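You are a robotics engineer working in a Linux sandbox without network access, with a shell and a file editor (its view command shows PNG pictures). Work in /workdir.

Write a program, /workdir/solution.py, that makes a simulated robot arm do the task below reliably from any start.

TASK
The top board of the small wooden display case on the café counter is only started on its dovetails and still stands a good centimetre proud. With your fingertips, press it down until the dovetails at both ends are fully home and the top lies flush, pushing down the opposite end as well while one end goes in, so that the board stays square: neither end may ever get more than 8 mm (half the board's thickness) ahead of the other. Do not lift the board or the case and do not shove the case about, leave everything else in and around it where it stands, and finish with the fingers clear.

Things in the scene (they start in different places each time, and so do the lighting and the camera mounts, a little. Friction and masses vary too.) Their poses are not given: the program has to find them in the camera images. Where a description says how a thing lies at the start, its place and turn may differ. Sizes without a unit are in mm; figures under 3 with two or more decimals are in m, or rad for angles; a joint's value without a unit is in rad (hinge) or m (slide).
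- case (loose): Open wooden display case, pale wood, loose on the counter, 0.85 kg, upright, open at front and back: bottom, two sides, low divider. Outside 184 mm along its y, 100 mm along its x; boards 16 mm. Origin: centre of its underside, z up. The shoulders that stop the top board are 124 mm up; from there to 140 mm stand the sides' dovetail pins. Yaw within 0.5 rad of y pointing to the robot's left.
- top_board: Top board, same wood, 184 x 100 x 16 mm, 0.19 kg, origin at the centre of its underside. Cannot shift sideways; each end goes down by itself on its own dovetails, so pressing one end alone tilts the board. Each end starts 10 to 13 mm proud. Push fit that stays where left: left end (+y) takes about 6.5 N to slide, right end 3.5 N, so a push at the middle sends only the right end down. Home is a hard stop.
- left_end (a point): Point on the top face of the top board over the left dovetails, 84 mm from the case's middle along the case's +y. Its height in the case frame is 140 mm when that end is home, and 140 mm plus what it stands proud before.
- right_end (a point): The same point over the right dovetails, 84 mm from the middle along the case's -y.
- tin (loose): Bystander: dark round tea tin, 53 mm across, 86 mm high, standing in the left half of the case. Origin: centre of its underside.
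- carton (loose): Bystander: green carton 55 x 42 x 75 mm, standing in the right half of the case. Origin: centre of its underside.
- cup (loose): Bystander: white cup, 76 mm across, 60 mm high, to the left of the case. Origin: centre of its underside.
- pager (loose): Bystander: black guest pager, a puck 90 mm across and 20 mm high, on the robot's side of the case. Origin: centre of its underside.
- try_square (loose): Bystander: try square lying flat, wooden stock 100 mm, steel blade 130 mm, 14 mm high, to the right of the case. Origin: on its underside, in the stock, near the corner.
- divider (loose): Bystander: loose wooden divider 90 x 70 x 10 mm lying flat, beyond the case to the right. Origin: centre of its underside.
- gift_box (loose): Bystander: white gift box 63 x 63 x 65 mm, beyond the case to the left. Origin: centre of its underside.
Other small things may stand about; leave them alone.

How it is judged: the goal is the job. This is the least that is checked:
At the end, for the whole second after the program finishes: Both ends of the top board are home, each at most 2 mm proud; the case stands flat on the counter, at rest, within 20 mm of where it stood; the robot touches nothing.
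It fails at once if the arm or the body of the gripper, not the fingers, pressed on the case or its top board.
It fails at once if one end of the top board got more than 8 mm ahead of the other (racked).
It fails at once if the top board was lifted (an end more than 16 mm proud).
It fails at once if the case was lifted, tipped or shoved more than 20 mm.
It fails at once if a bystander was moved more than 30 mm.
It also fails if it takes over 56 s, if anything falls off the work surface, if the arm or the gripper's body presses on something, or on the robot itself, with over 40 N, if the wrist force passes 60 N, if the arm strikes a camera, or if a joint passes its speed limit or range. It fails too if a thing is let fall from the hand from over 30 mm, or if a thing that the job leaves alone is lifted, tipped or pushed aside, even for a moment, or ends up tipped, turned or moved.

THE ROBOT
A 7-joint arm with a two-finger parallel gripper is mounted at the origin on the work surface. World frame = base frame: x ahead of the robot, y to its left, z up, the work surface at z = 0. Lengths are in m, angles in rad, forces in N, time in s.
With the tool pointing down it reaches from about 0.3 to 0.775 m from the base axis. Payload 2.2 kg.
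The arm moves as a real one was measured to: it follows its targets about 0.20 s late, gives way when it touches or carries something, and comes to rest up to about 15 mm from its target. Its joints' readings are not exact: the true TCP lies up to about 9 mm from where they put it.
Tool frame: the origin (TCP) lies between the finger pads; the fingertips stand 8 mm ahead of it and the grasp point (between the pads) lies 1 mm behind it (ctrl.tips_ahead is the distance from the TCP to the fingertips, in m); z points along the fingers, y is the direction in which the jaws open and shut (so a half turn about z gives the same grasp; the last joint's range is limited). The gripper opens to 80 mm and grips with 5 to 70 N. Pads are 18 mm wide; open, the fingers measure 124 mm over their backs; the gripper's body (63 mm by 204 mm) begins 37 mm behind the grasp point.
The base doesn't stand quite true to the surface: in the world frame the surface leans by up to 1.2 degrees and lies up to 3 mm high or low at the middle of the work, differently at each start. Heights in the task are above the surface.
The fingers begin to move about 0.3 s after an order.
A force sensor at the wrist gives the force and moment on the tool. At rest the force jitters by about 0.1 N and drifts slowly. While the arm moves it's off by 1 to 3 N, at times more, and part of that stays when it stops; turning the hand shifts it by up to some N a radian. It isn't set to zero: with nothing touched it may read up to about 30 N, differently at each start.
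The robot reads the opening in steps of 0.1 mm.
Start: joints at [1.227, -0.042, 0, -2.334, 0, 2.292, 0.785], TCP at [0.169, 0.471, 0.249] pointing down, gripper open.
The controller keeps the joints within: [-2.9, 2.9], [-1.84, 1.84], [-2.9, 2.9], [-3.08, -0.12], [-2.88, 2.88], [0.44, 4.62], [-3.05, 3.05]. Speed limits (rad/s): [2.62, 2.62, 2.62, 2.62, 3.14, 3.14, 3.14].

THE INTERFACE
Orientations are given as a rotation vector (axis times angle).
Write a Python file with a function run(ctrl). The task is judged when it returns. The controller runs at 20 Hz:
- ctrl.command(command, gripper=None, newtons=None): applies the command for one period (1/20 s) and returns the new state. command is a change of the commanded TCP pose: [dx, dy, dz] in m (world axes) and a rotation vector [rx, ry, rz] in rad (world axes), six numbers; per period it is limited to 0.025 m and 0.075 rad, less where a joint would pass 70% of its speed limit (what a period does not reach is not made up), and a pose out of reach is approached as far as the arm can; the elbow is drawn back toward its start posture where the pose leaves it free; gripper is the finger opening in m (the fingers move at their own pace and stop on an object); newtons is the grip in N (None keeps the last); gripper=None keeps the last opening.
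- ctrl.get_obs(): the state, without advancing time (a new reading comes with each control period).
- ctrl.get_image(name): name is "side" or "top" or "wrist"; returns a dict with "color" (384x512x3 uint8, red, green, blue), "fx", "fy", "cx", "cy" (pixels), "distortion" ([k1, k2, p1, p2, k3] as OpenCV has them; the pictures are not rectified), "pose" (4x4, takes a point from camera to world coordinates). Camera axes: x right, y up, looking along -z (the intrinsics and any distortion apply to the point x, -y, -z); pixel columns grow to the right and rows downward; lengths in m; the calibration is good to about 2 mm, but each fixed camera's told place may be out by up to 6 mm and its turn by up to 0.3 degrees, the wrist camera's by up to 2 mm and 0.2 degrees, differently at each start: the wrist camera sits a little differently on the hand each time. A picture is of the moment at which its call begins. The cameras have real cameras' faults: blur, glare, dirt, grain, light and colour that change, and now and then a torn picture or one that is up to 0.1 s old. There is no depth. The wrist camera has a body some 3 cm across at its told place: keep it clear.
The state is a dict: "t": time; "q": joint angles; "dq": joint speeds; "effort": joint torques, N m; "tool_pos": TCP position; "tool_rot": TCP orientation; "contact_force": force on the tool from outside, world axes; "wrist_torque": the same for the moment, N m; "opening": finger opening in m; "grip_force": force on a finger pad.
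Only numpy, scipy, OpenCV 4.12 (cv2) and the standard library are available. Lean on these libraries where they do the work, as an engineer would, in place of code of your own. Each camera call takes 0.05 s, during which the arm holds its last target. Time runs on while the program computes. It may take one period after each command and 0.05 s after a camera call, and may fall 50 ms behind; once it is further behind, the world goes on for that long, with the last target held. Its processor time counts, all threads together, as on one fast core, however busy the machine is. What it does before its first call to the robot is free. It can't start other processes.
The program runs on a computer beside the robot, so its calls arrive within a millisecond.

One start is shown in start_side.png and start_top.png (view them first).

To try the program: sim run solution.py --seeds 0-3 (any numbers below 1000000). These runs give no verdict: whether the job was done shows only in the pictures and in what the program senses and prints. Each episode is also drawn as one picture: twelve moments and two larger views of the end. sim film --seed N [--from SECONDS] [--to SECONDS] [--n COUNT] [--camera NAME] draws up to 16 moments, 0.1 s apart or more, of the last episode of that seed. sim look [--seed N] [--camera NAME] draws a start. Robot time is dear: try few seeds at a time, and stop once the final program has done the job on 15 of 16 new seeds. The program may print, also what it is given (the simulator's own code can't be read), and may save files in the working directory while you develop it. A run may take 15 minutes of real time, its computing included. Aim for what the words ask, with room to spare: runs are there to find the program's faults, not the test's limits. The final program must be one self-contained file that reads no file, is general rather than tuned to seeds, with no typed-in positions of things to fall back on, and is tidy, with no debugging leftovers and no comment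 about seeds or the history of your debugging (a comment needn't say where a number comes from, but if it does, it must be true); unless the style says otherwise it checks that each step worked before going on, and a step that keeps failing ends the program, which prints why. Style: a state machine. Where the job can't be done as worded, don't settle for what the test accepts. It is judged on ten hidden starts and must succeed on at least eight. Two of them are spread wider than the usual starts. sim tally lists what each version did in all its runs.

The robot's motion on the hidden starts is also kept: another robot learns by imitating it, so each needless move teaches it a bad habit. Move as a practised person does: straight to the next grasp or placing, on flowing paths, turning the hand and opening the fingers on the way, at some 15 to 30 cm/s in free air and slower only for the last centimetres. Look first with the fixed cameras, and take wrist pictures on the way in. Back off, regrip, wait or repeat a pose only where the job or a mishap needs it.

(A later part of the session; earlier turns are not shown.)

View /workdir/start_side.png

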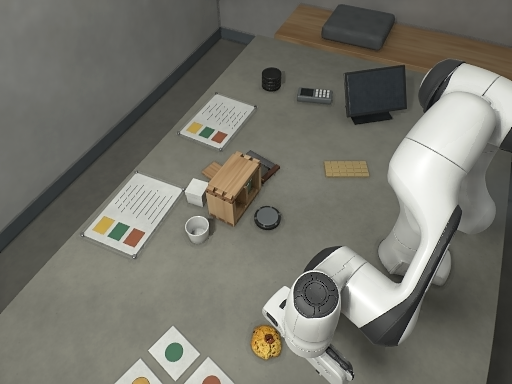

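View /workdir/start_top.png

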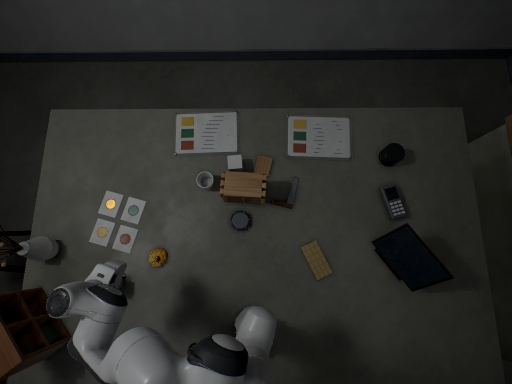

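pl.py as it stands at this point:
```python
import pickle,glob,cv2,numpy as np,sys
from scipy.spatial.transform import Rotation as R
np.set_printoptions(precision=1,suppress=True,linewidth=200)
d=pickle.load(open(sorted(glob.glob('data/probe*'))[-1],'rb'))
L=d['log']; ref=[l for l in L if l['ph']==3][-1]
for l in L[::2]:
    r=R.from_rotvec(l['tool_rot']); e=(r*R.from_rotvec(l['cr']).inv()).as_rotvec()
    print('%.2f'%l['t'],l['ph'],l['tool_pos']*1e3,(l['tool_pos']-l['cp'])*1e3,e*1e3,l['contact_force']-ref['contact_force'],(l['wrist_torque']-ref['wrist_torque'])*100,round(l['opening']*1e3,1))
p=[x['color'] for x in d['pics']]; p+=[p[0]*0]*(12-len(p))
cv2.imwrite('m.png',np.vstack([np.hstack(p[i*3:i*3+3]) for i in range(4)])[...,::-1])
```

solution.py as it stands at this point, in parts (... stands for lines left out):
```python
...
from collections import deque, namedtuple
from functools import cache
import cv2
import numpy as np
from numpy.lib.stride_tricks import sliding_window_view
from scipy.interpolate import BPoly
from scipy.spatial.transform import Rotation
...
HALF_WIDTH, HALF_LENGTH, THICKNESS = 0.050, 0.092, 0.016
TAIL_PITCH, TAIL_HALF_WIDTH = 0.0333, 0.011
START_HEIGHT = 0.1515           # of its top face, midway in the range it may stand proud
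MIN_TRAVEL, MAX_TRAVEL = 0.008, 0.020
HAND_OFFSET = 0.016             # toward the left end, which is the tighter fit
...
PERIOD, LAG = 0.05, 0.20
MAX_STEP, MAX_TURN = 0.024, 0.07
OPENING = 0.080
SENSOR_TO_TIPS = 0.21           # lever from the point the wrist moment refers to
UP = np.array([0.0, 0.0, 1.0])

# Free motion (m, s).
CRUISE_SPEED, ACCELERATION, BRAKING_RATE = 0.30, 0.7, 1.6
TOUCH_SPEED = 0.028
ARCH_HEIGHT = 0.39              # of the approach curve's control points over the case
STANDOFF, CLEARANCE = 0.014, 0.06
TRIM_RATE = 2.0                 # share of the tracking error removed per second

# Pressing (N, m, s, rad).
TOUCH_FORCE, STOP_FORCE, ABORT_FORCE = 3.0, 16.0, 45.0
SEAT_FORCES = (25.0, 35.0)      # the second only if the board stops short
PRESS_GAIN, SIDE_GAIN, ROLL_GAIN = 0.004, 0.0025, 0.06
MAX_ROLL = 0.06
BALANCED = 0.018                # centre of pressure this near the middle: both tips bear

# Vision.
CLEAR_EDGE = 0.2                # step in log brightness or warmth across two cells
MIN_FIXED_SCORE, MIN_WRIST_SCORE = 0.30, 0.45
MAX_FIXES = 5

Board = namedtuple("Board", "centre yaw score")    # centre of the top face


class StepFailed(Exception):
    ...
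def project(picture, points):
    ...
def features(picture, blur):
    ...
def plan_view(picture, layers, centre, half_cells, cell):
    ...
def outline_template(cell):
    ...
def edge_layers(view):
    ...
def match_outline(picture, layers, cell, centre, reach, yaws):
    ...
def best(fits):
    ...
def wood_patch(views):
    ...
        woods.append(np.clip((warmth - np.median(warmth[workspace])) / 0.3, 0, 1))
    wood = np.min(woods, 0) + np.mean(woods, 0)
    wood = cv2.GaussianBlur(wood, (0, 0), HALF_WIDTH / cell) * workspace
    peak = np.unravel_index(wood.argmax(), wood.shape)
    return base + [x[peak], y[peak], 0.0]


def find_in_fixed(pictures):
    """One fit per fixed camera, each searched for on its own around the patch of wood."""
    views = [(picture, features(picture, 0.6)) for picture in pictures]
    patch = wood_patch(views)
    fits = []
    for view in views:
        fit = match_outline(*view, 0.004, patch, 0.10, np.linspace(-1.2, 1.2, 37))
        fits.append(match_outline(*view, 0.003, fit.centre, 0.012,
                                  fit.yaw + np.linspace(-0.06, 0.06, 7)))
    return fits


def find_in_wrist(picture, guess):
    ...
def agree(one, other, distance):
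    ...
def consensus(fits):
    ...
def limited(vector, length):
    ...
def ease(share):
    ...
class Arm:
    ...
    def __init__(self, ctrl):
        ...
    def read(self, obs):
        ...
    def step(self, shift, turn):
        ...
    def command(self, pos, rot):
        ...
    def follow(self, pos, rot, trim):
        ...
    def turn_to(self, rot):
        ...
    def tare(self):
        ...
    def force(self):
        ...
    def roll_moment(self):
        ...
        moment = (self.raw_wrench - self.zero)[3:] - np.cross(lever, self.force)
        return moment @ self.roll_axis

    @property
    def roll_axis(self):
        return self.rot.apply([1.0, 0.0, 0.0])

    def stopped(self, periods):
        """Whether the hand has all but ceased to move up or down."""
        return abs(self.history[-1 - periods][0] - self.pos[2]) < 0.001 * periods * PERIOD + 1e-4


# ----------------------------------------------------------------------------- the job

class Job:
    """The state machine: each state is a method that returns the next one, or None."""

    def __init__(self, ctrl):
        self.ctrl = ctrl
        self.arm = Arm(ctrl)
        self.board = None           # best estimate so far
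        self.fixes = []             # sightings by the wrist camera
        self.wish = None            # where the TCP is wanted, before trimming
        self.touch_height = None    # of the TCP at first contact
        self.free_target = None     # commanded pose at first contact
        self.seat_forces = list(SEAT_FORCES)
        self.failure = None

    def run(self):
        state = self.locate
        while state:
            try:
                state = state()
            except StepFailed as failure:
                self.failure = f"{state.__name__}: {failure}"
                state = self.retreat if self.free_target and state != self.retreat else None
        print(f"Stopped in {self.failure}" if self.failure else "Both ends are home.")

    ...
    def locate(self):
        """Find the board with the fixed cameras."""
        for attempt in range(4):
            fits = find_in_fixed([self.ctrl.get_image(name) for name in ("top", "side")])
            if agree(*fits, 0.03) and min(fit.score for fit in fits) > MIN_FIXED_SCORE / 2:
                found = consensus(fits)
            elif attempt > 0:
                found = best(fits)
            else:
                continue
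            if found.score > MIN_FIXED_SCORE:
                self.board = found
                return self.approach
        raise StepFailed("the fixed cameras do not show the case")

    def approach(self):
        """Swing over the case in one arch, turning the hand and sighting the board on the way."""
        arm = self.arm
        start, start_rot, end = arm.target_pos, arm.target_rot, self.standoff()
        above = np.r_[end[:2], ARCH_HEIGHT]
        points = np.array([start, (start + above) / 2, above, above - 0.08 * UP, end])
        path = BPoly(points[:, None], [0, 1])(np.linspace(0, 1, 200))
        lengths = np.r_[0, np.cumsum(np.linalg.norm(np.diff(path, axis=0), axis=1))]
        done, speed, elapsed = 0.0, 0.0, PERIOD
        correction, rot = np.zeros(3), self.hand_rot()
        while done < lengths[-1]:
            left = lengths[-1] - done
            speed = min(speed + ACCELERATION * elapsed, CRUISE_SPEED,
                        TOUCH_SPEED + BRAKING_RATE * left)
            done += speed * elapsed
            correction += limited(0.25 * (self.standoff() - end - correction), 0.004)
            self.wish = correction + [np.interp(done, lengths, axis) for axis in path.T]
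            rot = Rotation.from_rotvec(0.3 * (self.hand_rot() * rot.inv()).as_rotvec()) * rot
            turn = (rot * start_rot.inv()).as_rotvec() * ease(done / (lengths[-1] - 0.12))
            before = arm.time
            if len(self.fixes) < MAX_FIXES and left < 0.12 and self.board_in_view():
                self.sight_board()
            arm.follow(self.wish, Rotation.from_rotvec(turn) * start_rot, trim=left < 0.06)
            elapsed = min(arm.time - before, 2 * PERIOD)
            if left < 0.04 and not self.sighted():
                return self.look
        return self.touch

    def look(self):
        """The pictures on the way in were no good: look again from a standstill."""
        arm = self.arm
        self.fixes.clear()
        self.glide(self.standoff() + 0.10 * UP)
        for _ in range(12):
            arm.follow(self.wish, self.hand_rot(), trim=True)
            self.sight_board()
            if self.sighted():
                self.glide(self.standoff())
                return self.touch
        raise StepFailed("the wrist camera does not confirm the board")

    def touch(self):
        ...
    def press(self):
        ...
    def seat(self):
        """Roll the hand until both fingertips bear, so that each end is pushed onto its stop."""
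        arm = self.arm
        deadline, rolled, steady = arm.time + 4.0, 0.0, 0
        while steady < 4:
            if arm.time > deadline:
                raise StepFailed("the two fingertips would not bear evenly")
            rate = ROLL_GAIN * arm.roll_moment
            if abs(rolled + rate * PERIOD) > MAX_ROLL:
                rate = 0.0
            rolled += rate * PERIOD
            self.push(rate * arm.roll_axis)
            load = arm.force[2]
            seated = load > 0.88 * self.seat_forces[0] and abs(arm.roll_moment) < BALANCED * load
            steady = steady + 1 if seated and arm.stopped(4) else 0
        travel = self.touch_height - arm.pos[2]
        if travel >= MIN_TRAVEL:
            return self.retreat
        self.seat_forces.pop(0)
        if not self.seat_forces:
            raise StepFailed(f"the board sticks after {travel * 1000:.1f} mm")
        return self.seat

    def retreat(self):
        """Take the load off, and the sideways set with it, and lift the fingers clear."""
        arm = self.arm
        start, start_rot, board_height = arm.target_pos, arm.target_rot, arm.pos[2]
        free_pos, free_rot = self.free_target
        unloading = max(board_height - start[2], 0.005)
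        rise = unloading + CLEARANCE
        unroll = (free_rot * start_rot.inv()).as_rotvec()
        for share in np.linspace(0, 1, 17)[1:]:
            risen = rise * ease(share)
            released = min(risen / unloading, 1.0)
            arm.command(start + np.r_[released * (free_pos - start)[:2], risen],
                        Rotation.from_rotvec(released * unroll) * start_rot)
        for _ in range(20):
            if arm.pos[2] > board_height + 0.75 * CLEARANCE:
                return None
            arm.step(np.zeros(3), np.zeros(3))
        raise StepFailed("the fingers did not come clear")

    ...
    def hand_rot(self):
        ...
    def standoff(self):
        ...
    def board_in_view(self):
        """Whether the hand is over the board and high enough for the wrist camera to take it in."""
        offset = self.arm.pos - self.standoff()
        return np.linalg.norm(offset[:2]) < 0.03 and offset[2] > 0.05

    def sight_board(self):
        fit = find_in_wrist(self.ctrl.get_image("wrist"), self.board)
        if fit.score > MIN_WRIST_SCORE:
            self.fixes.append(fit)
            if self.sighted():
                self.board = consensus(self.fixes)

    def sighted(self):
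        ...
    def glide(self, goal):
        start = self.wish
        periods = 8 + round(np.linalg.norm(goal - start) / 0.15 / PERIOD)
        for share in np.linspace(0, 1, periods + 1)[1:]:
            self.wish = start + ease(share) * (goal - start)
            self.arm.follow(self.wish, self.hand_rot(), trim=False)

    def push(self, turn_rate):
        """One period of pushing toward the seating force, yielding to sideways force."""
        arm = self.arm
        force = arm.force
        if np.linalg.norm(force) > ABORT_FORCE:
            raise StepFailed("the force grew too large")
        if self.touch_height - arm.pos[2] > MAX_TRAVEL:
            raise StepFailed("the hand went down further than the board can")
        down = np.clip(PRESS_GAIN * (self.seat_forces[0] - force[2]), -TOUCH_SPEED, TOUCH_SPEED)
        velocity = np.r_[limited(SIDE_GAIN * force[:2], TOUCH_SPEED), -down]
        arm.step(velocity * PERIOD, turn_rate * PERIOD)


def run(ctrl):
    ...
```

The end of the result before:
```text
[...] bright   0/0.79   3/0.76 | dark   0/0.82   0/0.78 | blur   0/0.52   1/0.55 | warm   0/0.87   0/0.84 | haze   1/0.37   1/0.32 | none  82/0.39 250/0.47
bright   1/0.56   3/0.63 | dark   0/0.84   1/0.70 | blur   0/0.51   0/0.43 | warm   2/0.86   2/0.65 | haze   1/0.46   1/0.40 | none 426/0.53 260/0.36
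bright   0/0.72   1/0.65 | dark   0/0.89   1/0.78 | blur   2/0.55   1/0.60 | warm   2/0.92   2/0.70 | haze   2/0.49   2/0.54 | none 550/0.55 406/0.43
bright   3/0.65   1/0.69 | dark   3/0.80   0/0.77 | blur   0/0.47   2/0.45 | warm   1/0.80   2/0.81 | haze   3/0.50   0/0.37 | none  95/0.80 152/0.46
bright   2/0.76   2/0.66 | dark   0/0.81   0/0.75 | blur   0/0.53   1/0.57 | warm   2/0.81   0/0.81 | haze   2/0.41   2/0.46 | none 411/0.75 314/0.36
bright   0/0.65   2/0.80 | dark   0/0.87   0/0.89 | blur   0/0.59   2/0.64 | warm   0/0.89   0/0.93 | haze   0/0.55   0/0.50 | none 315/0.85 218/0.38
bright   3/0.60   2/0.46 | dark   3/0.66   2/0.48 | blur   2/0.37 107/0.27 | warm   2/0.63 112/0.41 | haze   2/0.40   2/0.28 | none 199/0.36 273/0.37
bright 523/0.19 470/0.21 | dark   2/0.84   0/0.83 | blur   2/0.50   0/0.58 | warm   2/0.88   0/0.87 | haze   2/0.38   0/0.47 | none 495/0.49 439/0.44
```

```bash
cd /workdir; python3 - <<'E'
s=open('solution.py').read()
s=s.replace('def find_in_fixed(pictures):','def find_in_fixed(pictures, reach):').replace('patch, 0.10, np','patch, reach, np')
a=s.index('        for attempt in range(4):'); b=s.index('        raise StepFailed("the fixed')
s=s[:a]+'''        for attempt, reach in enumerate(SEARCH_REACHES):
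            fits = find_in_fixed([self.ctrl.get_image(name) for name in ("top", "side")], reach)
            if agree(*fits, 0.03) and best(fits).score > FAIR_SCORE:
                self.board = consensus(fits)
                return self.approach
            if attempt > 0 and best(fits).score > SURE_SCORE:
                self.board = best(fits)
                return self.approach
'''+s[b:]
s=s.replace('MIN_FIXED_SCORE, MIN_WRIST_SCORE = 0.30, 0.45','''FAIR_SCORE = 0.38               # outline score that will do if a second picture agrees
SURE_SCORE = 0.58               # and one that will do by itself
SEARCH_REACHES = (0.1, 0.1, 0.3, 0.6)''').replace('MIN_WRIST_SCORE','FAIR_SCORE')
open('solution.py','w').write(s)
E
cat > wrap.txt <<'E'


import pickle, time
class Spy:
    def __init__(s,c): s.c=c; s.tips_ahead=c.tips_ahead; s.log=[]; s.pics=[]; s.job=None
    def get_obs(s): return s.c.get_obs()
    def state(s):
        import sys
        f=sys._getframe()
        while f.f_back and not (f.f_back.f_code.co_name=='run'): f=f.f_back
        return f.f_code.co_name
    def get_image(s,n):
        t=s.c.get_obs()['t']; p=s.c.get_image(n); s.pics.append(dict(p,name=n,t=t)); return p
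    def command(s,c,**k):
        o=s.c.command(c,**k); a=s.job.arm
        s.log.append(dict(o,st=s.state(),cp=a.target_pos.copy(),cr=a.target_rot.as_rotvec(),zero=a.zero.copy())); return o
def run(ctrl):
    cv2.setNumThreads(1); np.set_printoptions(precision=1,suppress=True,linewidth=200)
    s=Spy(ctrl); j=s.job=Job(s); j.run()
    s.get_image('wrist')
    L=s.log; name='data/run_%d.pkl'%(time.time()*1e6); print(name)
    print('states',[(l['st'],round(l['t'],2)) for k,l in enumerate(L) if k==0 or l['st']!=L[k-1]['st']])
    for f in j.fixes: print(' fix',f.centre*1e3,round(f.yaw,3),round(f.score,2))
    S=[l for l in L if l['st']=='seat']; P=[l for l in L if l['st']=='press']
    if S:
        h=j.hand_rot(); e=lambda l:(h.inv()*Rotation.from_rotvec(l['tool_rot'])).as_rotvec()
        F=np.array([l['contact_force']-l['zero'][:3] for l in P+S])
        sl=[l for l in P if l['tool_pos'][2]>S[-1]['tool_pos'][2]+.0007]
        print('travel %.1f touch-vs-vision %.1f'%(1e3*(j.touch_height-S[-1]['tool_pos'][2]),1e3*(j.touch_height-j.board.centre[2]-.008)),'xy err',(P[0]['tool_pos']-j.standoff())[:2]*1e3,'slip',(S[-1]['tool_pos']-P[0]['tool_pos'])[:2]*1e3,
          'slideF %.1f Fz %.1f side %.1f'%(F[len(sl)-2,2],F[:,2].max(),np.linalg.norm(F[:,:2],axis=1).max()),'rot slide',e(sl[-1])*1e3,'seat',e(S[-1])*1e3,'rack~%.1f mm'%(168*(e(sl[-1])-e(S[-1]))[0]))
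    pickle.dump(dict(log=L,pics=s.pics,board=tuple(j.board)),open(name,'wb'))
E
cat solution.py wrap.txt > dev.py; sim run dev.py --seeds 1-3
```

```text
seed 1: ran (8.45 s)
  peaks (forces smoothed over 0.04 s; joint_speed as a share of its limit): {'wrist_N': 24.84, 'joint_speed': 0.25}
  printed:
    Both ends are home.
    data/run_1799217497758182.pkl
    states [('approach', 0.15), ('touch', 3.2), ('press', 4.1), ('seat', 5.1), ('retreat', 6.25)]
     fix [487.1  73.5 157.5] -0.44 0.96
     fix [486.4  75.9 157.5] -0.42 0.95
     fix [486.8  74.7 157.5] -0.43 0.96
     fix [486.8  74.7 157.5] -0.43 0.96
     fix [487.3  75.9 154.5] -0.43 0.94
    travel 11.4 touch-vs-vision -2.7 xy err [1.2 0.2] slip [-0.8  0.8] slideF 18.0 Fz 23.8 side 4.4 rot slide [ 9.9  6.2 -0.1] seat [-4.9 16.2 -6.7] rack~2.5 mm
seed 2: ran (8.9 s)
  peaks (forces smoothed over 0.04 s; joint_speed as a share of its limit): {'wrist_N': 26.41, 'joint_speed': 0.25}
  printed:
    Both ends are home.
    data/run_1799217497711588.pkl
    states [('approach', 0.15), ('touch', 3.85), ('press', 4.7), ('seat', 5.8), ('retreat', 6.7)]
     fix [ 490.5 -164.1  154.5] -0.843 0.92
     fix [ 489.4 -162.7  154.5] -0.843 0.94
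     fix [ 490.  -163.4  154.5] -0.823 0.95
     fix [ 490.  -163.4  154.5] -0.823 0.91
     fix [ 490.  -163.4  154.5] -0.833 0.88
    travel 12.9 touch-vs-vision -0.9 xy err [ 3.2 -0.9] slip [-0.   0.7] slideF 8.4 Fz 25.7 side 4.9 rot slide [14.8  9.1 -3.7] seat [12.2 11.  -3.5] rack~0.4 mm
seed 3: ran (8.9 s)
  peaks (forces smoothed over 0.04 s; joint_speed as a share of its limit): {'wrist_N': 24.11, 'joint_speed': 0.26}
  printed:
    Both ends are home.
    data/run_1799217497182179.pkl
    states [('approach', 0.15), ('touch', 3.9), ('press', 4.75), ('seat', 5.75), ('retreat', 6.7)]
     fix [ 513.6 -183.3  154.5] -0.31 0.94
     fix [ 513.2 -181.8  151.5] -0.31 0.9
     fix [ 512.5 -182.2  153. ] -0.31 0.89
     fix [ 513.2 -182.2  153. ] -0.31 0.86
     fix [ 513.2 -182.2  153. ] -0.31 0.82
    travel 11.7 touch-vs-vision -1.3 xy err [ 2.9 -0.8] slip [-0.5  1.1] slideF 17.9 Fz 24.4 side 6.9 rot slide [15.2 12.5  3.2] seat [ 0.2 36.8 -4.9] rack~2.5 mm
seed 1 drawn, picture: /workdir/pics/film_16_1.png
seed 2 drawn, picture: /workdir/pics/film_16_2.png
seed 3 drawn, picture: /workdir/pics/film_16_3.png
3 run
```

View /workdir/pics/film_16_3.png

```bash
cd /workdir; cat > pl.py <<'E'
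import pickle,numpy as np,sys
from scipy.spatial.transform import Rotation as R
np.set_printoptions(precision=1,suppress=True,linewidth=200)
d=pickle.load(open(sys.argv[1],'rb')); L=d['log']; h=R.from_euler('xz',[np.pi,d['board'][1]]); c=R.from_euler('z',d['board'][1]).inv()
print([round(p['t'],2) for p in d['pics']])
for k,l in enumerate(L):
    if l['t']<float(sys.argv[2]) and k%4: continue
    r=R.from_rotvec(l['tool_rot']); w=np.r_[l['contact_force'],l['wrist_torque']]-l['zero']; m=c.apply(w[3:]-np.cross(r.apply([0,0,.21]),w[:3]))
    v=np.linalg.norm(l['tool_pos']-L[k-1]['tool_pos'])/(l['t']-L[k-1]['t'])
    print('%.2f'%l['t'],l['st'][:5],'%3d'%(v*1e3),c.apply(l['tool_pos']-d['board'][0])*1e3,c.apply(l['cp']-l['tool_pos'])*1e3,'rot',c.apply((r*h.inv()).as_rotvec())*1e3,'F',c.apply(w[:3]),'M',m*100)
E
python3 pl.py data/run_1799217497182179.pkl 2.6
```

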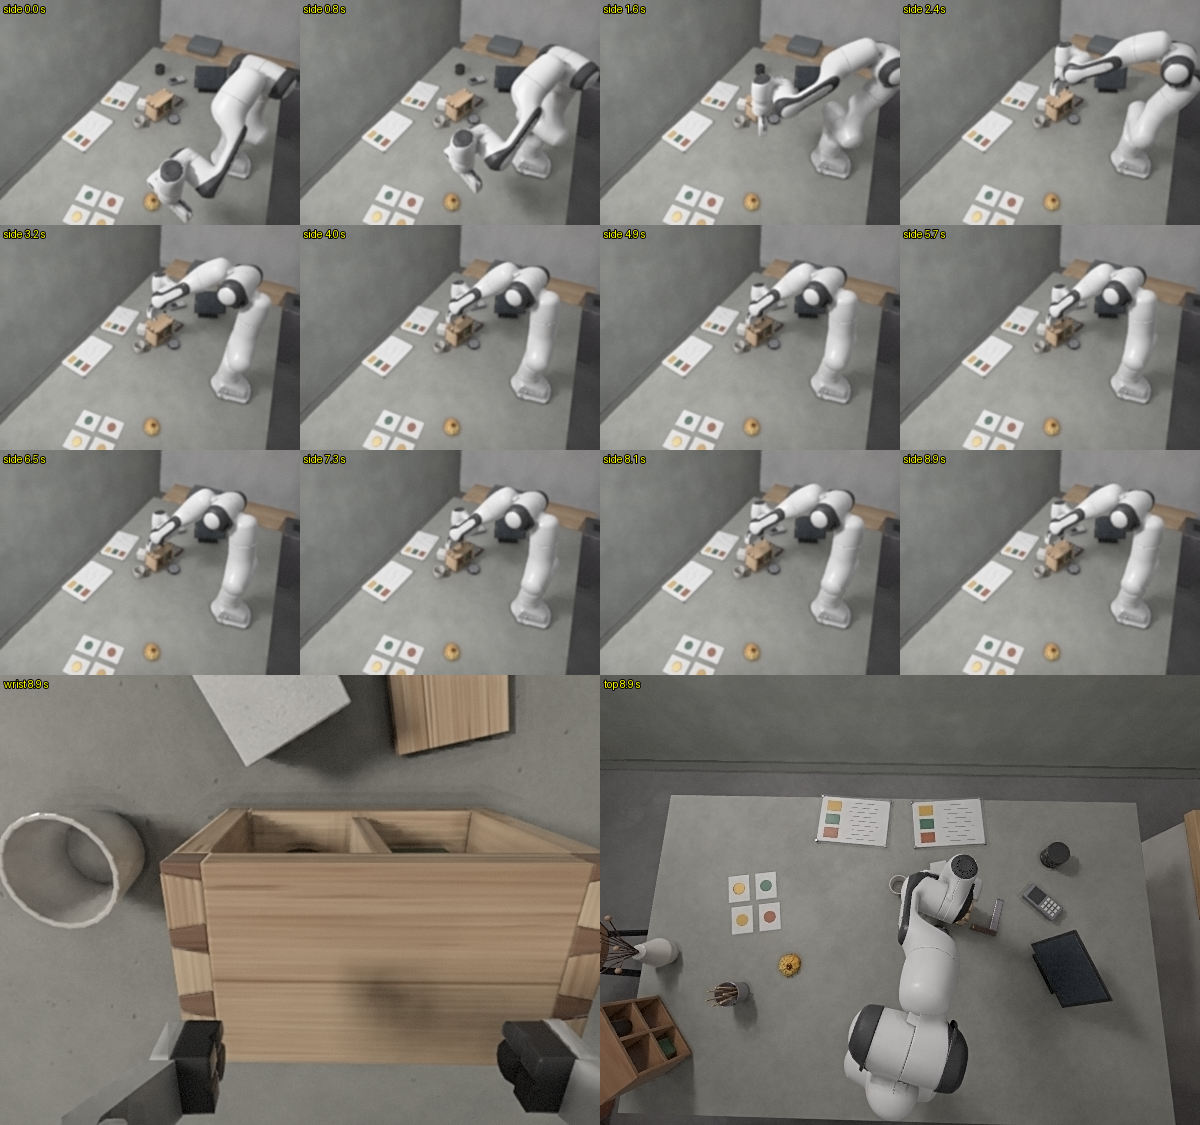

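```text
[0.0, 0.05, 2.9, 3.0, 3.1, 3.2, 3.3, 7.55]
0.15 appro -99 [-527.5  516.8   96.6] [ 1.2 -1.2  0.3] rot [   0.5   -0.6 1537. ] F [-0.  -0.  -0.1] M [0.9 1.3 0.2]
0.35 appro  52 [-524.1  515.4   95.8] [ 24.  -24.7   8.2] rot [  -0.9    1.2 1530.6] F [-1.3  0.4 -1. ] M [ -1.9 -16.3   0.2]
0.55 appro 207 [-499.   500.2   96.6] [ 38.7 -47.6  18.1] rot [  -3.5    8.3 1503.5] F [-1.   1.3  0.5] M [-17.9 -13.3   1.8]
0.75 appro 318 [-454.1  466.1  107.1] [ 36.4 -54.3  18.8] rot [  -3.9   15.6 1433.8] F [-0.1  0.3  0.3] M [-2.5 -3.5  2.1]
0.95 appro 320 [-407.7  423.3  121.3] [ 32.7 -52.3  15.4] rot [  -1.6   17.  1329.1] F [ 0.2  0.3 -0.7] M [-5.1  0.7  1. ]
1.15 appro 313 [-364.1  379.2  133.6] [ 31.8 -49.1  13.5] rot [   3.7   18.  1201.8] F [-0.7  0.2 -0.8] M [ -3.2 -17.1   1.8]
1.35 appro 305 [-321.8  335.6  144.5] [ 32.3 -46.5  12.2] rot [   6.6   15.9 1036.2] F [-0.1 -1.3  1.9] M [27.8 -7.4  1.1]
1.55 appro 301 [-280.2  292.5  154.4] [ 33.6 -44.4  10.8] rot [ 10.1  11.3 852.9] F [ 1.5 -2.1 -0.6] M [43.6 25.9  1.7]
1.75 appro 293 [-241.3  248.1  159.9] [ 37.7 -41.2  12.5] rot [ 15.7   5.7 665.4] F [ 1.4 -1.2  0.9] M [21.7 26.2  2.5]
1.95 appro 290 [-203.7  204.7  168.7] [ 43.3 -39.1   8.4] rot [ 25.6  -4.9 485. ] F [ 1.8 -2.7 -0.1] M [52.8 38.1  4.2]
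2.15 appro 292 [-164.9  162.2  176.6] [ 47.8 -38.1   1.3] rot [ 31.9 -14.6 322.1] F [-1.2 -0.5  1. ] M [  4.6 -25.3   1.9]
2.35 appro 295 [-125.1  118.8  178.8] [ 51.1 -36.   -7.2] rot [ 20.3 -13.9 188.6] F [ 0.4  1.2 -0.1] M [-27.2   7.9   3.7]
2.55 appro 279 [-85.7  77.  173.8] [ 50.7 -31.4 -24.1] rot [ 0.2 -9.7 77.8] F [-1.1 -1.7  1. ] M [ 31.7 -24.5   4.3]
2.60 appro 276 [-76.   67.8 170.5] [ 47.8 -28.8 -29.1] rot [-0.7 -9.5 58.7] F [ 0.4 -0.4 -1.1] M [5.9 4.9 4.3]
2.65 appro 274 [-66.5  59.  166. ] [ 43.8 -25.2 -33.4] rot [-0.9 -9.2 43.9] F [ 1.6  0.6 -1.6] M [-18.5  28.5   2.6]
2.70 appro 269 [-57.5  50.8 160.2] [ 39.  -21.  -36.5] rot [-1.1 -8.6 32.9] F [ 1.4 -0.3 -1.3] M [-0.5 23.8  3. ]
2.75 appro 261 [-49.4  43.5 153.1] [ 34.  -16.7 -38.2] rot [-1.7 -7.5 25.4] F [ 1.7 -1.1  0.7] M [15.6 28.4  3.7]
2.80 appro 250 [-42.3  37.3 144.8] [ 29.1 -12.6 -38.4] rot [-2.9 -5.9 20.6] F [ 1.2 -2.  -0.3] M [32.5 17.3  3.7]
2.85 appro 240 [-36.3  32.2 135.7] [ 24.7  -9.1 -37.3] rot [-4.6 -3.7 17.7] F [ 2.  -1.2  0.2] M [16.9 34.6  5. ]
2.90 appro 231 [-31.3  28.2 126. ] [ 20.9  -6.2 -35.2] rot [-6.6 -1.2 15.8] F [-0.4 -1.3 -1.8] M [ 19.5 -18.1   5. ]
3.00 appro 210 [-24.4  22.8 106.9] [ 14.8  -1.6 -23. ] rot [-11.3   4.3  14.2] F [ 0.2 -1.3 -1.6] M [23.5 -5.8  4.9]
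3.10 appro 159 [-20.7  20.5  91.6] [ 12.2  -0.3 -20.5] rot [-16.9  10.9  14.1] F [-1.3 -1.7 -1.6] M [ 33.1 -35.6   5. ]
3.20 appro 106 [-18.2  20.3  81.2] [ 13.2  -1.4 -20.6] rot [-18.8  13.   14.6] F [ 0.3 -0.8 -0.6] M [19.4 -1.8  4.1]
3.30 appro  91 [-15.7  20.3  72.4] [ 13.4  -2.3 -20.7] rot [-17.2  11.7  13.4] F [ 0.7 -0.5 -0.3] M [16.1  8.2  3.5]
3.40 appro  92 [-13.3  19.6  63.5] [ 13.2  -2.3 -19.3] rot [-14.6  10.    9.8] F [-0.2 -1.1 -0.5] M [ 24.2 -10.2   4.7]
3.45 appro  92 [-12.3  19.   59. ] [ 13.9  -2.3 -21.1] rot [-13.8   9.7   8. ] F [-0.9 -0.7 -0.4] M [ 12.2 -20.4   6. ]
3.50 appro  92 [-11.3  18.5  54.6] [ 14.3  -2.1 -19.3] rot [-12.4   9.    5.7] F [-0.2 -1.2  0. ] M [25.3 -6.4  4.8]
3.55 appro  96 [-10.1  18.1  49.9] [ 14.3  -2.  -17. ] rot [-10.5   7.7   3.3] F [-1.1  0.4  0.2] M [ -8.6 -27.2   5.7]
3.60 appro  97 [-8.9 17.6 45.2] [ 14.1  -1.7 -14.5] rot [-9.3  7.   1.2] F [-0.5 -0.7 -0. ] M [ 14.4 -13.8   4.7]
3.65 appro  92 [-7.7 17.  40.8] [ 13.8  -1.3 -12.2] rot [-8.5  6.9 -0.7] F [ 0.6 -1.  -0.2] M [20.8  9.8  4.4]
3.70 appro  82 [-6.4 16.5 36.9] [ 13.4  -0.9 -10.2] rot [-8.1  6.9 -2.2] F [ 0.5 -0.4 -0.7] M [7.7 6.2 4.8]
3.75 appro  71 [-5.2 16.  33.6] [12.7 -0.5 -8.6] rot [-7.8  6.9 -3.5] F [-0.2 -0.4 -0.3] M [ 6.6 -7.   5. ]
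3.80 appro  61 [-3.9 15.7 30.8] [12.  -0.1 -7.5] rot [-7.4  6.8 -4.3] F [ 0.3  0.2 -0.7] M [-5.4  3.2  4.4]
3.85 appro  52 [-2.8 15.5 28.5] [11.3  0.1 -6.5] rot [-6.9  6.4 -4.9] F [-0.1 -1.  -0.6] M [20.8 -7.1  3.4]
3.90 touch  44 [-1.7 15.3 26.5] [10.5  0.3 -6. ] rot [-6.3  5.9 -5.1] F [0.6 0.1 0. ] M [-2.5 10.5  0.1]
3.95 touch  37 [-0.8 15.3 24.9] [ 9.8  0.4 -5.7] rot [-5.7  5.4 -5.2] F [ 0.6  0.2 -0. ] M [-4.1 12.1  0.2]
4.00 touch  32 [-0.1 15.3 23.4] [ 9.1  0.5 -5.6] rot [-5.1  4.8 -5.1] F [ 0.7 -0.3  0.3] M [ 5.2 14.5  0.4]
4.05 touch  29 [ 0.5 15.3 22.1] [ 8.6  0.5 -5.7] rot [-4.4  4.1 -4.9] F [ 0.2 -0.3  0.2] M [6.4 4.4 0.6]
4.10 touch  27 [ 0.9 15.4 20.8] [ 8.1  0.5 -5.8] rot [-3.8  3.5 -4.5] F [ 0.2 -0.1  0.4] M [ 1.8  4.4 -0.2]
4.15 touch  25 [ 1.2 15.5 19.5] [ 7.7  0.5 -6. ] rot [-3.2  2.9 -4.1] F [ 0.6 -0.1 -0.4] M [ 1.8 13.7 -0.1]
4.20 touch  25 [ 1.4 15.5 18.3] [ 7.4  0.5 -6.1] rot [-2.6  2.5 -3.6] F [ 1.1  0.4 -0.1] M [-8.2 24.   0.1]
4.25 touch  24 [ 1.7 15.6 17. ] [ 7.   0.5 -6.3] rot [-2.2  2.  -3.1] F [ 0.5 -0.1  0. ] M [ 2.1 10.   0.5]
4.30 touch  25 [ 1.9 15.7 15.8] [ 6.6  0.4 -6.5] rot [-1.7  1.7 -2.7] F [0.6 0.1 0.2] M [-1.7 12.7  0.7]
4.35 touch  25 [ 2.1 15.8 14.6] [ 6.2  0.4 -6.6] rot [-1.3  1.3 -2.3] F [ 0.1 -0.6 -0.3] M [12.1  3.7 -0.4]
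4.40 touch  25 [ 2.3 15.9 13.3] [ 5.8  0.3 -6.7] rot [-0.8  1.1 -2. ] F [ 0.3 -0.2  0.3] M [2.3 8.  0.3]
4.45 touch  26 [ 2.4 15.9 12. ] [ 5.4  0.2 -6.8] rot [-0.4  0.9 -1.7] F [-0.2 -0.2  0.5] M [ 2.6 -2.  -0.1]
4.50 touch  26 [ 2.6 16.  10.7] [ 5.   0.2 -6.9] rot [-0.   0.7 -1.5] F [-0.1 -0.   0.1] M [-0.8 -0.9 -0.4]
4.55 touch  26 [ 2.7 16.1  9.3] [ 4.6  0.1 -7. ] rot [ 0.4  0.6 -1.4] F [0.1 0.4 0.2] M [-8.7  2.8  0.4]
4.60 touch  27 [ 2.9 16.1  8. ] [ 4.2  0.  -7.1] rot [ 0.8  0.5 -1.3] F [0.3 0.1 0.3] M [-2.5  6.3 -0.1]
4.65 touch  26 [ 3.  16.2  6.7] [ 3.8 -0.  -7.2] rot [ 1.2  0.4 -1.3] F [-1.3 -0.1  3.9] M [-30.3  10.2  -8.4]
4.70 touch  13 [ 3.  16.1  6. ] [ 3.5  0.  -7.9] rot [ 1.9  0.5 -1.6] F [-1.6  0.4  4. ] M [-20.7   7.1  -8. ]
4.75 press   3 [ 3.1 16.1  5.9] [ 3.3  0.1 -9.1] rot [ 2.9  0.5 -2. ] F [-2.1  0.   4.4] M [-15.8   8.4  -6.5]
4.80 press   2 [ 3.1 16.1  5.7] [  3.    0.1 -10.4] rot [ 4.   0.4 -2.3] F [-2.6 -0.3  4.4] M [-13.8   4.7  -2.2]
4.85 press   2 [ 3.1 16.1  5.6] [  2.6   0.1 -11.7] rot [ 5.1  0.4 -2.7] F [-3.  -0.1  5. ] M [-14.4   0.7   1.4]
4.90 press   2 [ 3.1 16.1  5.5] [  2.2   0.1 -13. ] rot [ 6.1  0.4 -2.7] F [-3.5 -0.3  5.8] M [-5.8  0.3  3.2]
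4.95 press   2 [ 3.1 16.   5.4] [  1.8   0.1 -14.2] rot [ 7.2  0.3 -2.6] F [-4.1 -0.5  7. ] M [ 2.3 -2.9  5.2]
5.00 press   3 [ 3.1 16.   5.2] [  1.3   0.  -15.5] rot [ 8.2  0.1 -2.4] F [-4.3 -0.6  7.9] M [11.2  4.6  5.9]
5.05 press   4 [ 3.1 16.   5. ] [  0.8  -0.  -16.7] rot [ 9.1 -0.4 -2.4] F [-3.7 -0.6  8. ] M [12.7 12.3  4.9]
5.10 press   6 [ 3.  16.   4.7] [  0.4  -0.1 -17.7] rot [10.  -1.5 -2.5] F [-3.1 -0.9  8.2] M [16.5 14.5  6. ]
5.15 press   8 [ 3.  16.1  4.3] [  0.   -0.3 -18.7] rot [10.7 -3.1 -2.5] F [-2.7 -0.6  8.2] M [10.  13.6  6.3]
5.20 press  10 [ 3.  16.1  3.7] [ -0.3  -0.4 -19.6] rot [11.4 -5.  -2.5] F [-2.7 -0.7  8.1] M [13.   8.4  7.1]
5.25 press  13 [ 3.  16.1  3.1] [ -0.6  -0.5 -20.3] rot [11.9 -6.7 -2.6] F [-2.1 -0.8  8.4] M [17.1 15.8  8.7]
5.30 press  16 [ 3.  16.2  2.2] [ -0.9  -0.7 -20.9] rot [12.3 -8.3 -2.6] F [-2.  -0.4  8. ] M [ 7.5 14.1  8.9]
5.35 press  19 [ 3.  16.2  1.3] [ -1.1  -0.8 -21.3] rot [12.7 -9.6 -2.6] F [-1.5 -0.3  8.6] M [ 4.6 19.5  9.6]
5.40 press  22 [ 3.  16.3  0.2] [ -1.3  -0.9 -21.6] rot [ 13.  -10.6  -2.6] F [-1.7 -0.4  8.8] M [ 7.8 12.7 10.2]
5.45 press  23 [ 3.  16.4 -1. ] [ -1.5  -1.  -21.8] rot [ 13.2 -11.4  -2.6] F [-1.2 -0.5  8.9] M [10.1 19.  10.5]
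5.50 press  25 [ 3.  16.4 -2.3] [ -1.7  -1.1 -21.9] rot [ 13.4 -11.9  -2.6] F [-1.5 -0.8  8.3] M [16.4 11.5 11.5]
5.55 press  21 [ 3.1 16.5 -3.4] [ -2.   -1.3 -22.3] rot [ 13.6 -12.5  -2.6] F [-4.9 -0.4 16.7] M [-86.8  29.4 -25.7]
5.60 press   1 [ 3.1 16.5 -3.4] [ -2.6  -1.3 -23.6] rot [ 14.1 -12.5  -2.8] F [-5.7  0.6 16.6] M [-77.   20.7 -26.2]
5.65 press   0 [ 3.1 16.5 -3.5] [ -3.3  -1.2 -25. ] rot [ 14.7 -12.5  -3. ] F [-5.9  0.6 17.9] M [-86.9  23.6 -28.2]
5.70 press   0 [ 3.1 16.5 -3.5] [ -4.1  -1.1 -26.4] rot [ 15.2 -12.5  -3.2] F [-6.2  0.5 18.5] M [-90.2  19.2 -28.4]
5.75 seat   0 [ 3.1 16.5 -3.5] [ -4.8  -1.1 -27.6] rot [ 15.8 -12.5  -3.4] F [-5.7  0.4 18.7] M [-93.6  26.  -26.5]
5.80 seat   2 [ 3.1 16.5 -3.6] [ -5.5  -1.1 -28.8] rot [ 16.4 -12.7  -3.6] F [-5.6  0.3 18.9] M [-91.8  26.1 -27.2]
5.85 seat   3 [ 3.1 16.5 -3.8] [ -6.2  -1.1 -29.8] rot [ 16.9 -13.6  -3.7] F [-5.5  0.2 19.2] M [-95.3  24.  -26.3]
5.90 seat   5 [ 3.  16.6 -4.1] [ -6.9  -1.1 -30.7] rot [ 16.9 -14.9  -3.3] F [-6.8  0.4 22.2] M [-111.8   14.2  -29.7]
5.95 seat   2 [ 2.9 16.6 -4.1] [ -7.6  -1.  -31.2] rot [ 16.  -16.1  -1.7] F [-5.9  0.4 21.2] M [-103.1   26.1  -29. ]
6.00 seat   3 [ 2.8 16.6 -4.2] [ -8.3  -1.  -31.9] rot [ 14.5 -17.5   0.3] F [-6.6  0.4 22.2] M [-105.1   15.1  -29.8]
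6.05 seat   3 [ 2.7 16.7 -4.3] [ -9.   -1.  -32.3] rot [ 12.2 -19.    1.9] F [-6.   0.4 22.5] M [-104.4   20.   -29.1]
6.10 seat   3 [ 2.6 16.7 -4.5] [ -9.6  -1.  -32.7] rot [  9.4 -20.7   3. ] F [-5.4  0.4 22.5] M [-106.5   24.3  -27.5]
6.15 seat   3 [ 2.6 16.8 -4.7] [-10.2  -1.  -33. ] rot [  6.2 -22.5   3.9] F [-5.4  0.5 22.5] M [-107.    16.9  -26.4]
6.20 seat   3 [ 2.5 16.8 -4.8] [-10.8  -1.  -33.3] rot [  2.9 -24.3   4.7] F [-4.9  0.3 23. ] M [-101.7   20.2  -25.1]
6.25 seat   2 [ 2.5 16.9 -4.9] [-11.4  -1.1 -33.6] rot [  0.1 -26.1   4.8] F [-5.  -0.8 23.8] M [-12.5  17.9 -16.5]
6.30 seat   0 [ 2.4 16.9 -4.9] [-12.   -1.2 -33.9] rot [ -0.9 -27.7   4.8] F [-3.9 -0.7 23. ] M [ 39.   22.9 -10.6]
6.35 seat   0 [ 2.4 17.  -4.9] [-12.5  -1.3 -34.3] rot [ -1.3 -29.2   4.8] F [-3.7 -0.5 22.8] M [51.3 22.2 -8.4]
6.40 seat   0 [ 2.4 17.  -4.9] [-12.9  -1.3 -34.7] rot [ -1.5 -30.6   4.8] F [-3.2 -0.6 23. ] M [64.8 28.4 -7.1]
6.45 seat   0 [ 2.3 17.  -4.9] [-13.3  -1.4 -35.1] rot [ -1.3 -31.9   4.8] F [-3.2 -0.7 23.4] M [61.5 25.2 -8.6]
6.50 seat   0 [ 2.3 17.  -5. ] [-13.6  -1.5 -35.4] rot [ -0.9 -33.2   4.8] F [-3.2 -0.3 23.6] M [ 36.8  24.  -11.9]
6.55 seat   0 [ 2.3 17.  -5. ] [-14.   -1.6 -35.7] rot [ -0.4 -34.4   4.8] F [-3.2 -0.2 23.7] M [ 14.4  24.5 -15. ]
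6.60 seat   0 [ 2.3 17.  -5. ] [-14.4  -1.6 -35.9] rot [ -0.1 -35.7   4.8] F [-3.   0.2 24.4] M [ -9.4  25.3 -18.3]
6.65 seat   0 [ 2.3 17.  -5. ] [-14.8  -1.6 -36.1] rot [  0.2 -36.8   4.9] F [-2.8  0.5 24.2] M [-25.3  26.3 -19.7]
6.70 retre   0 [ 2.2 17.  -5. ] [-14.2  -1.6 -35. ] rot [  0.2 -37.9   4.9] F [-2.8  0.4 24.4] M [-25.8  23.1 -21.1]
6.75 retre   0 [ 2.2 17.  -5. ] [-12.6  -1.5 -31.9] rot [  0.2 -38.9   4.9] F [-2.4  0.4 24. ] M [-26.3  28.2 -19.4]
6.80 retre   0 [ 2.2 17.  -4.9] [-10.1  -1.4 -27.2] rot [  0.4 -39.5   4.9] F [-2.2 -0.1 22.7] M [-27.   26.2 -20.7]
6.85 retre   1 [ 2.3 17.  -4.9] [ -6.8  -1.3 -21.2] rot [  0.9 -39.6   4.8] F [-2.   0.2 20.6] M [-58.   19.8 -21. ]
6.90 retre   2 [ 2.3 17.  -4.8] [ -3.   -1.1 -14. ] rot [  1.6 -39.8   4.6] F [-1.4  0.1 17.9] M [-80.8  21.9 -12.7]
6.95 retre   3 [ 2.4 17.  -4.6] [ 1.2 -1.  -6.1] rot [  2.5 -40.1   4.3] F [-1.5  0.2 14.2] M [-73.3  13.6  -9.2]
7.00 retre   5 [ 2.5 16.9 -4.4] [ 4.  -0.8  2.4] rot [  3.6 -40.4   3.8] F [-2.5  0.2 11.7] M [-57.9  20.4 -13.7]
7.05 retre   7 [ 2.6 16.9 -4. ] [ 3.9 -0.8 11. ] rot [  5.1 -38.4   3.2] F [-0.5  0.1  4.8] M [-28.1  17.7  -4.4]
7.10 retre   9 [ 2.6 16.8 -3.5] [ 3.9 -0.7 19.5] rot [  6.7 -34.    2.6] F [ 0.3  0.3 -0.3] M [-8.8 15.3 -0.3]
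7.15 retre  18 [ 2.8 16.8 -2.6] [ 3.8 -0.6 27.3] rot [  8.3 -28.5   1.9] F [ 0.5  0.3 -1.5] M [-8.2 21.   0.1]
7.20 retre  43 [ 3.6 16.7 -0.7] [ 2.9 -0.5 33.4] rot [  9.7 -23.9   1.4] F [ 0.2 -0.2 -1.2] M [ 1.9 10.4 -0.3]
7.25 retre  74 [ 4.9 16.6  2.8] [ 1.6 -0.5 37.2] rot [ 11.1 -20.3   1. ] F [ 0.5  0.1 -1.3] M [-5.8 15.5 -0.3]
7.30 retre 106 [ 6.3 16.7  8. ] [ 0.2 -0.6 38.2] rot [ 12.8 -18.    0.8] F [ 0.6 -0.2 -1.6] M [ 1.8 16.1  0. ]
7.35 retre 132 [ 7.7 17.  14.5] [-1.2 -0.8 36.4] rot [ 14.6 -16.9   0.8] F [ 0.1 -0.1 -0.4] M [-3.   3.5 -0. ]
7.40 retre 148 [ 8.9 17.2 21.8] [-2.4 -1.1 32.2] rot [ 16.6 -16.9   0.9] F [ 0.1  0.  -1.1] M [-3.3  4.8 -1. ]
7.45 retre 151 [ 9.8 17.5 29.3] [-3.3 -1.4 25.7] rot [ 18.7 -17.8   1.1] F [0.3 0.4 0.4] M [-11.6   8.4   0.7]
7.50 retre 141 [10.2 17.8 36.3] [-3.7 -1.7 18.7] rot [ 20.6 -19.2   1.3] F [1.8 0.4 0.7] M [-12.8  40.8   0.4]
7.55 retre 118 [10.3 18.  42.3] [-3.8 -1.9 12.7] rot [ 22.3 -21.1   1.4] F [ 1.1 -0.2 -0.1] M [-0.1 24.6  0.1]
```

```bash
cd /workdir; python3 - <<'E'
s=open('solution.py').read()
def rep(a,b):
    global s
    assert s.count(a)==1,a
    s=s.replace(a,b)
rep('PRESS_GAIN, SIDE_GAIN, ROLL_GAIN = 0.004, 0.0025, 0.06\n','''PRESS_GAIN, SIDE_GAIN = 0.004, 0.006    # speed per newton
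ROLL_GAIN = 0.05                # turning speed per newton metre
LEVEL_RATE = 3.0                # share of the hand's tilt removed per second
''')
rep('STANDOFF, CLEARANCE = 0.014, 0.06\n','''STANDOFF, CLEARANCE = 0.012, 0.06
HEIGHT_DOUBT = 0.015            # how far off the board's height may be, unseen by the wrist
''')
rep('TOUCH_FORCE, STOP_FORCE, ABORT_FORCE = 3.0, 16.0, 45.0','TOUCH_FORCE, STOP_FORCE, BUMP_FORCE, ABORT_FORCE = 3.0, 16.0, 20.0, 45.0')
a=s.index('    def stopped('); b=s.index('# ----------------------------------------------------------------------------- the job')
s=s[:a]+'''    def sinking_speed(self, periods):
        """Mean downward speed over the last few periods."""
        return (self.history[-1 - periods][0] - self.pos[2]) / (periods * PERIOD)


'''+s[b:]
rep('TOUCH_SPEED = 0.028\n','TOUCH_SPEED, REST_SPEED = 0.028, 0.002\n')
rep('''        self.fixes = []  ''','''        self.seen_by_both = False   # whether the two fixed cameras agreed on it
        self.fixes = []  ''')
rep('''                state = self.retreat if self.free_target and state != self.retreat else None
''','''                may_touch = state not in (self.locate, self.look, self.retreat)
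                state = self.retreat if may_touch else None
''')
rep('self.board = consensus(fits)\n','self.board, self.seen_by_both = consensus(fits), True\n')
rep(' and left < 0.12 and self.board_in_view',' and self.board_in_view')
rep('offset[:2]) < 0.03 and','offset[:2]) < 0.04 and')
rep('''            if left < 0.04 and not''','''            if np.linalg.norm(arm.force) > BUMP_FORCE:
                raise StepFailed("the hand met something on the way")
            if left < 0.04 and not''')
a=s.index('        for _ in range(12):\n            arm.follow'); b=s.index('    def seat(')
s=s[:a]+'''        for _ in range(10):
            arm.follow(self.wish, self.hand_rot(), trim=False)
            self.sight_board()
            if self.sighted():
                break
        else:
            if not self.seen_by_both:
                raise StepFailed("no two cameras agree on where the board is")
            self.board = self.board._replace(centre=self.board.centre + HEIGHT_DOUBT * UP)
        self.glide(self.standoff())
        return self.touch

    def touch(self):
        """Come down the last centimetres until a fingertip bears and the hand is checked."""
        arm = self.arm
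        arm.tare()
        goal, bearing = self.standoff(), 0
        while bearing < 2 or arm.sinking_speed(1) > TOUCH_SPEED / 2:
            if arm.pos[2] < goal[2] - STANDOFF - 2 * HEIGHT_DOUBT:
                raise StepFailed("the fingertips did not meet the board")
            if self.wish[2] < arm.pos[2] - 0.04:
                raise StepFailed("the hand is held up without feeling the board")
            self.wish[:2] += 0.25 * (goal - self.wish)[:2]
            self.wish[2] -= TOUCH_SPEED * PERIOD
            arm.follow(self.wish, self.hand_rot(), trim=True)
            bearing = bearing + 1 if arm.force[2] > TOUCH_FORCE else 0
        self.touch_height = arm.pos[2]
        self.free_target = (arm.target_pos, arm.target_rot)
        return self.press

    def press(self):
        """Drive both ends down together, the hand held level, until the board stops."""
        arm = self.arm
        deadline = arm.time + 6.0
        while arm.force[2] < STOP_FORCE or arm.sinking_speed(3) > REST_SPEED:
            if arm.time > deadline:
                raise StepFailed("the board did not reach a stop")
            self.push(LEVEL_RATE * arm.turn_to(self.hand_rot()) @ arm.roll_axis)
        return self.seat

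'''+s[b:]
rep('self.push(rate * arm.roll_axis)','self.push(rate)')
rep('seated and arm.stopped(4) else','seated and arm.sinking_speed(4) < REST_SPEED else')
rep('free_pos, free_rot = self.free_target\n','free_pos, free_rot = self.free_target or (start, start_rot)\n')
rep('''    def push(self, turn_rate):
        """One period of pushing toward the seating force, yielding to sideways force."""''','''    def push(self, roll_rate):
        """One period of pushing toward the seating force, yielding to sideways force."""''')
rep('arm.step(velocity * PERIOD, turn_rate * PERIOD)','arm.step(velocity * PERIOD, roll_rate * PERIOD * arm.roll_axis)')
open('solution.py','w').write(s)
E
cat solution.py wrap.txt > dev.py; sim run dev.py --seeds 3-6 | grep -v fix
```

```text
seed 3: ran (8.75 s, 0.05 s of it while the program computed)
  peaks (forces smoothed over 0.04 s; joint_speed as a share of its limit): {'wrist_N': 23.42, 'joint_speed': 0.26}
  printed:
    Both ends are home.
    data/run_1799217625413523.pkl
    states [('approach', 0.2), ('touch', 4.0), ('press', 4.85), ('seat', 5.9), ('retreat', 6.55)]
    travel 10.9 touch-vs-vision -3.5 xy err [ 3.6 -1. ] slip [-0.8  1.2] slideF 17.6 Fz 23.4 side 5.5 rot slide [ 9.9 25.1 -1.5] seat [ 0.8 51.3 -5.6] rack~1.5 mm
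seed 4: ran (8.49 s, 0.14 s of it while the program computed)
  peaks (forces smoothed over 0.04 s; joint_speed as a share of its limit): {'wrist_N': 23.93, 'joint_speed': 0.22}
  printed:
    Both ends are home.
    data/run_1799217625419302.pkl
    states [('approach', 0.29), ('touch', 3.64), ('press', 4.44), ('seat', 5.49), ('retreat', 6.29)]
    travel 12.2 touch-vs-vision -1.5 xy err [ 2.  -0.5] slip [-1.2  1. ] slideF 19.6 Fz 23.5 side 6.7 rot slide [-3.3 23.3  2.9] seat [-14.5  66.5   2.7] rack~1.9 mm
seed 5: ran (7.9 s)
  peaks (forces smoothed over 0.04 s; joint_speed as a share of its limit): {'wrist_N': 24.0, 'joint_speed': 0.27}
  printed:
    Both ends are home.
    data/run_1799217626252327.pkl
    states [('approach', 0.15), ('touch', 3.05), ('press', 3.75), ('seat', 4.9), ('retreat', 5.7)]
    travel 11.6 touch-vs-vision 0.2 xy err [1.  0.6] slip [-0.7  0.4] slideF 8.8 Fz 23.8 side 5.3 rot slide [16.5  1.2 -1.4] seat [20.7  7.2 -3.8] rack~-0.7 mm
seed 6: ran (8.7 s)
  peaks (forces smoothed over 0.04 s; joint_speed as a share of its limit): {'wrist_N': 24.53, 'joint_speed': 0.22}
  printed:
    Both ends are home.
    data/run_1799217626535232.pkl
    states [('approach', 0.15), ('touch', 3.6), ('press', 4.35), ('seat', 5.45), ('retreat', 6.5)]
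    travel 12.6 touch-vs-vision -0.6 xy err [ 2.4 -0.5] slip [-1.3  1.5] slideF 19.0 Fz 24.4 side 5.3 rot slide [ 8.1 20.1 -0.3] seat [ -6.2  51.5 -10.6] rack~2.4 mm
seed 3 drawn, picture: /workdir/pics/film_20_3.png
seed 4 drawn, picture: /workdir/pics/film_20_4.png
seed 5 drawn, picture: /workdir/pics/film_20_5.png
seed 6 drawn, picture: /workdir/pics/film_20_6.png
4 run
```

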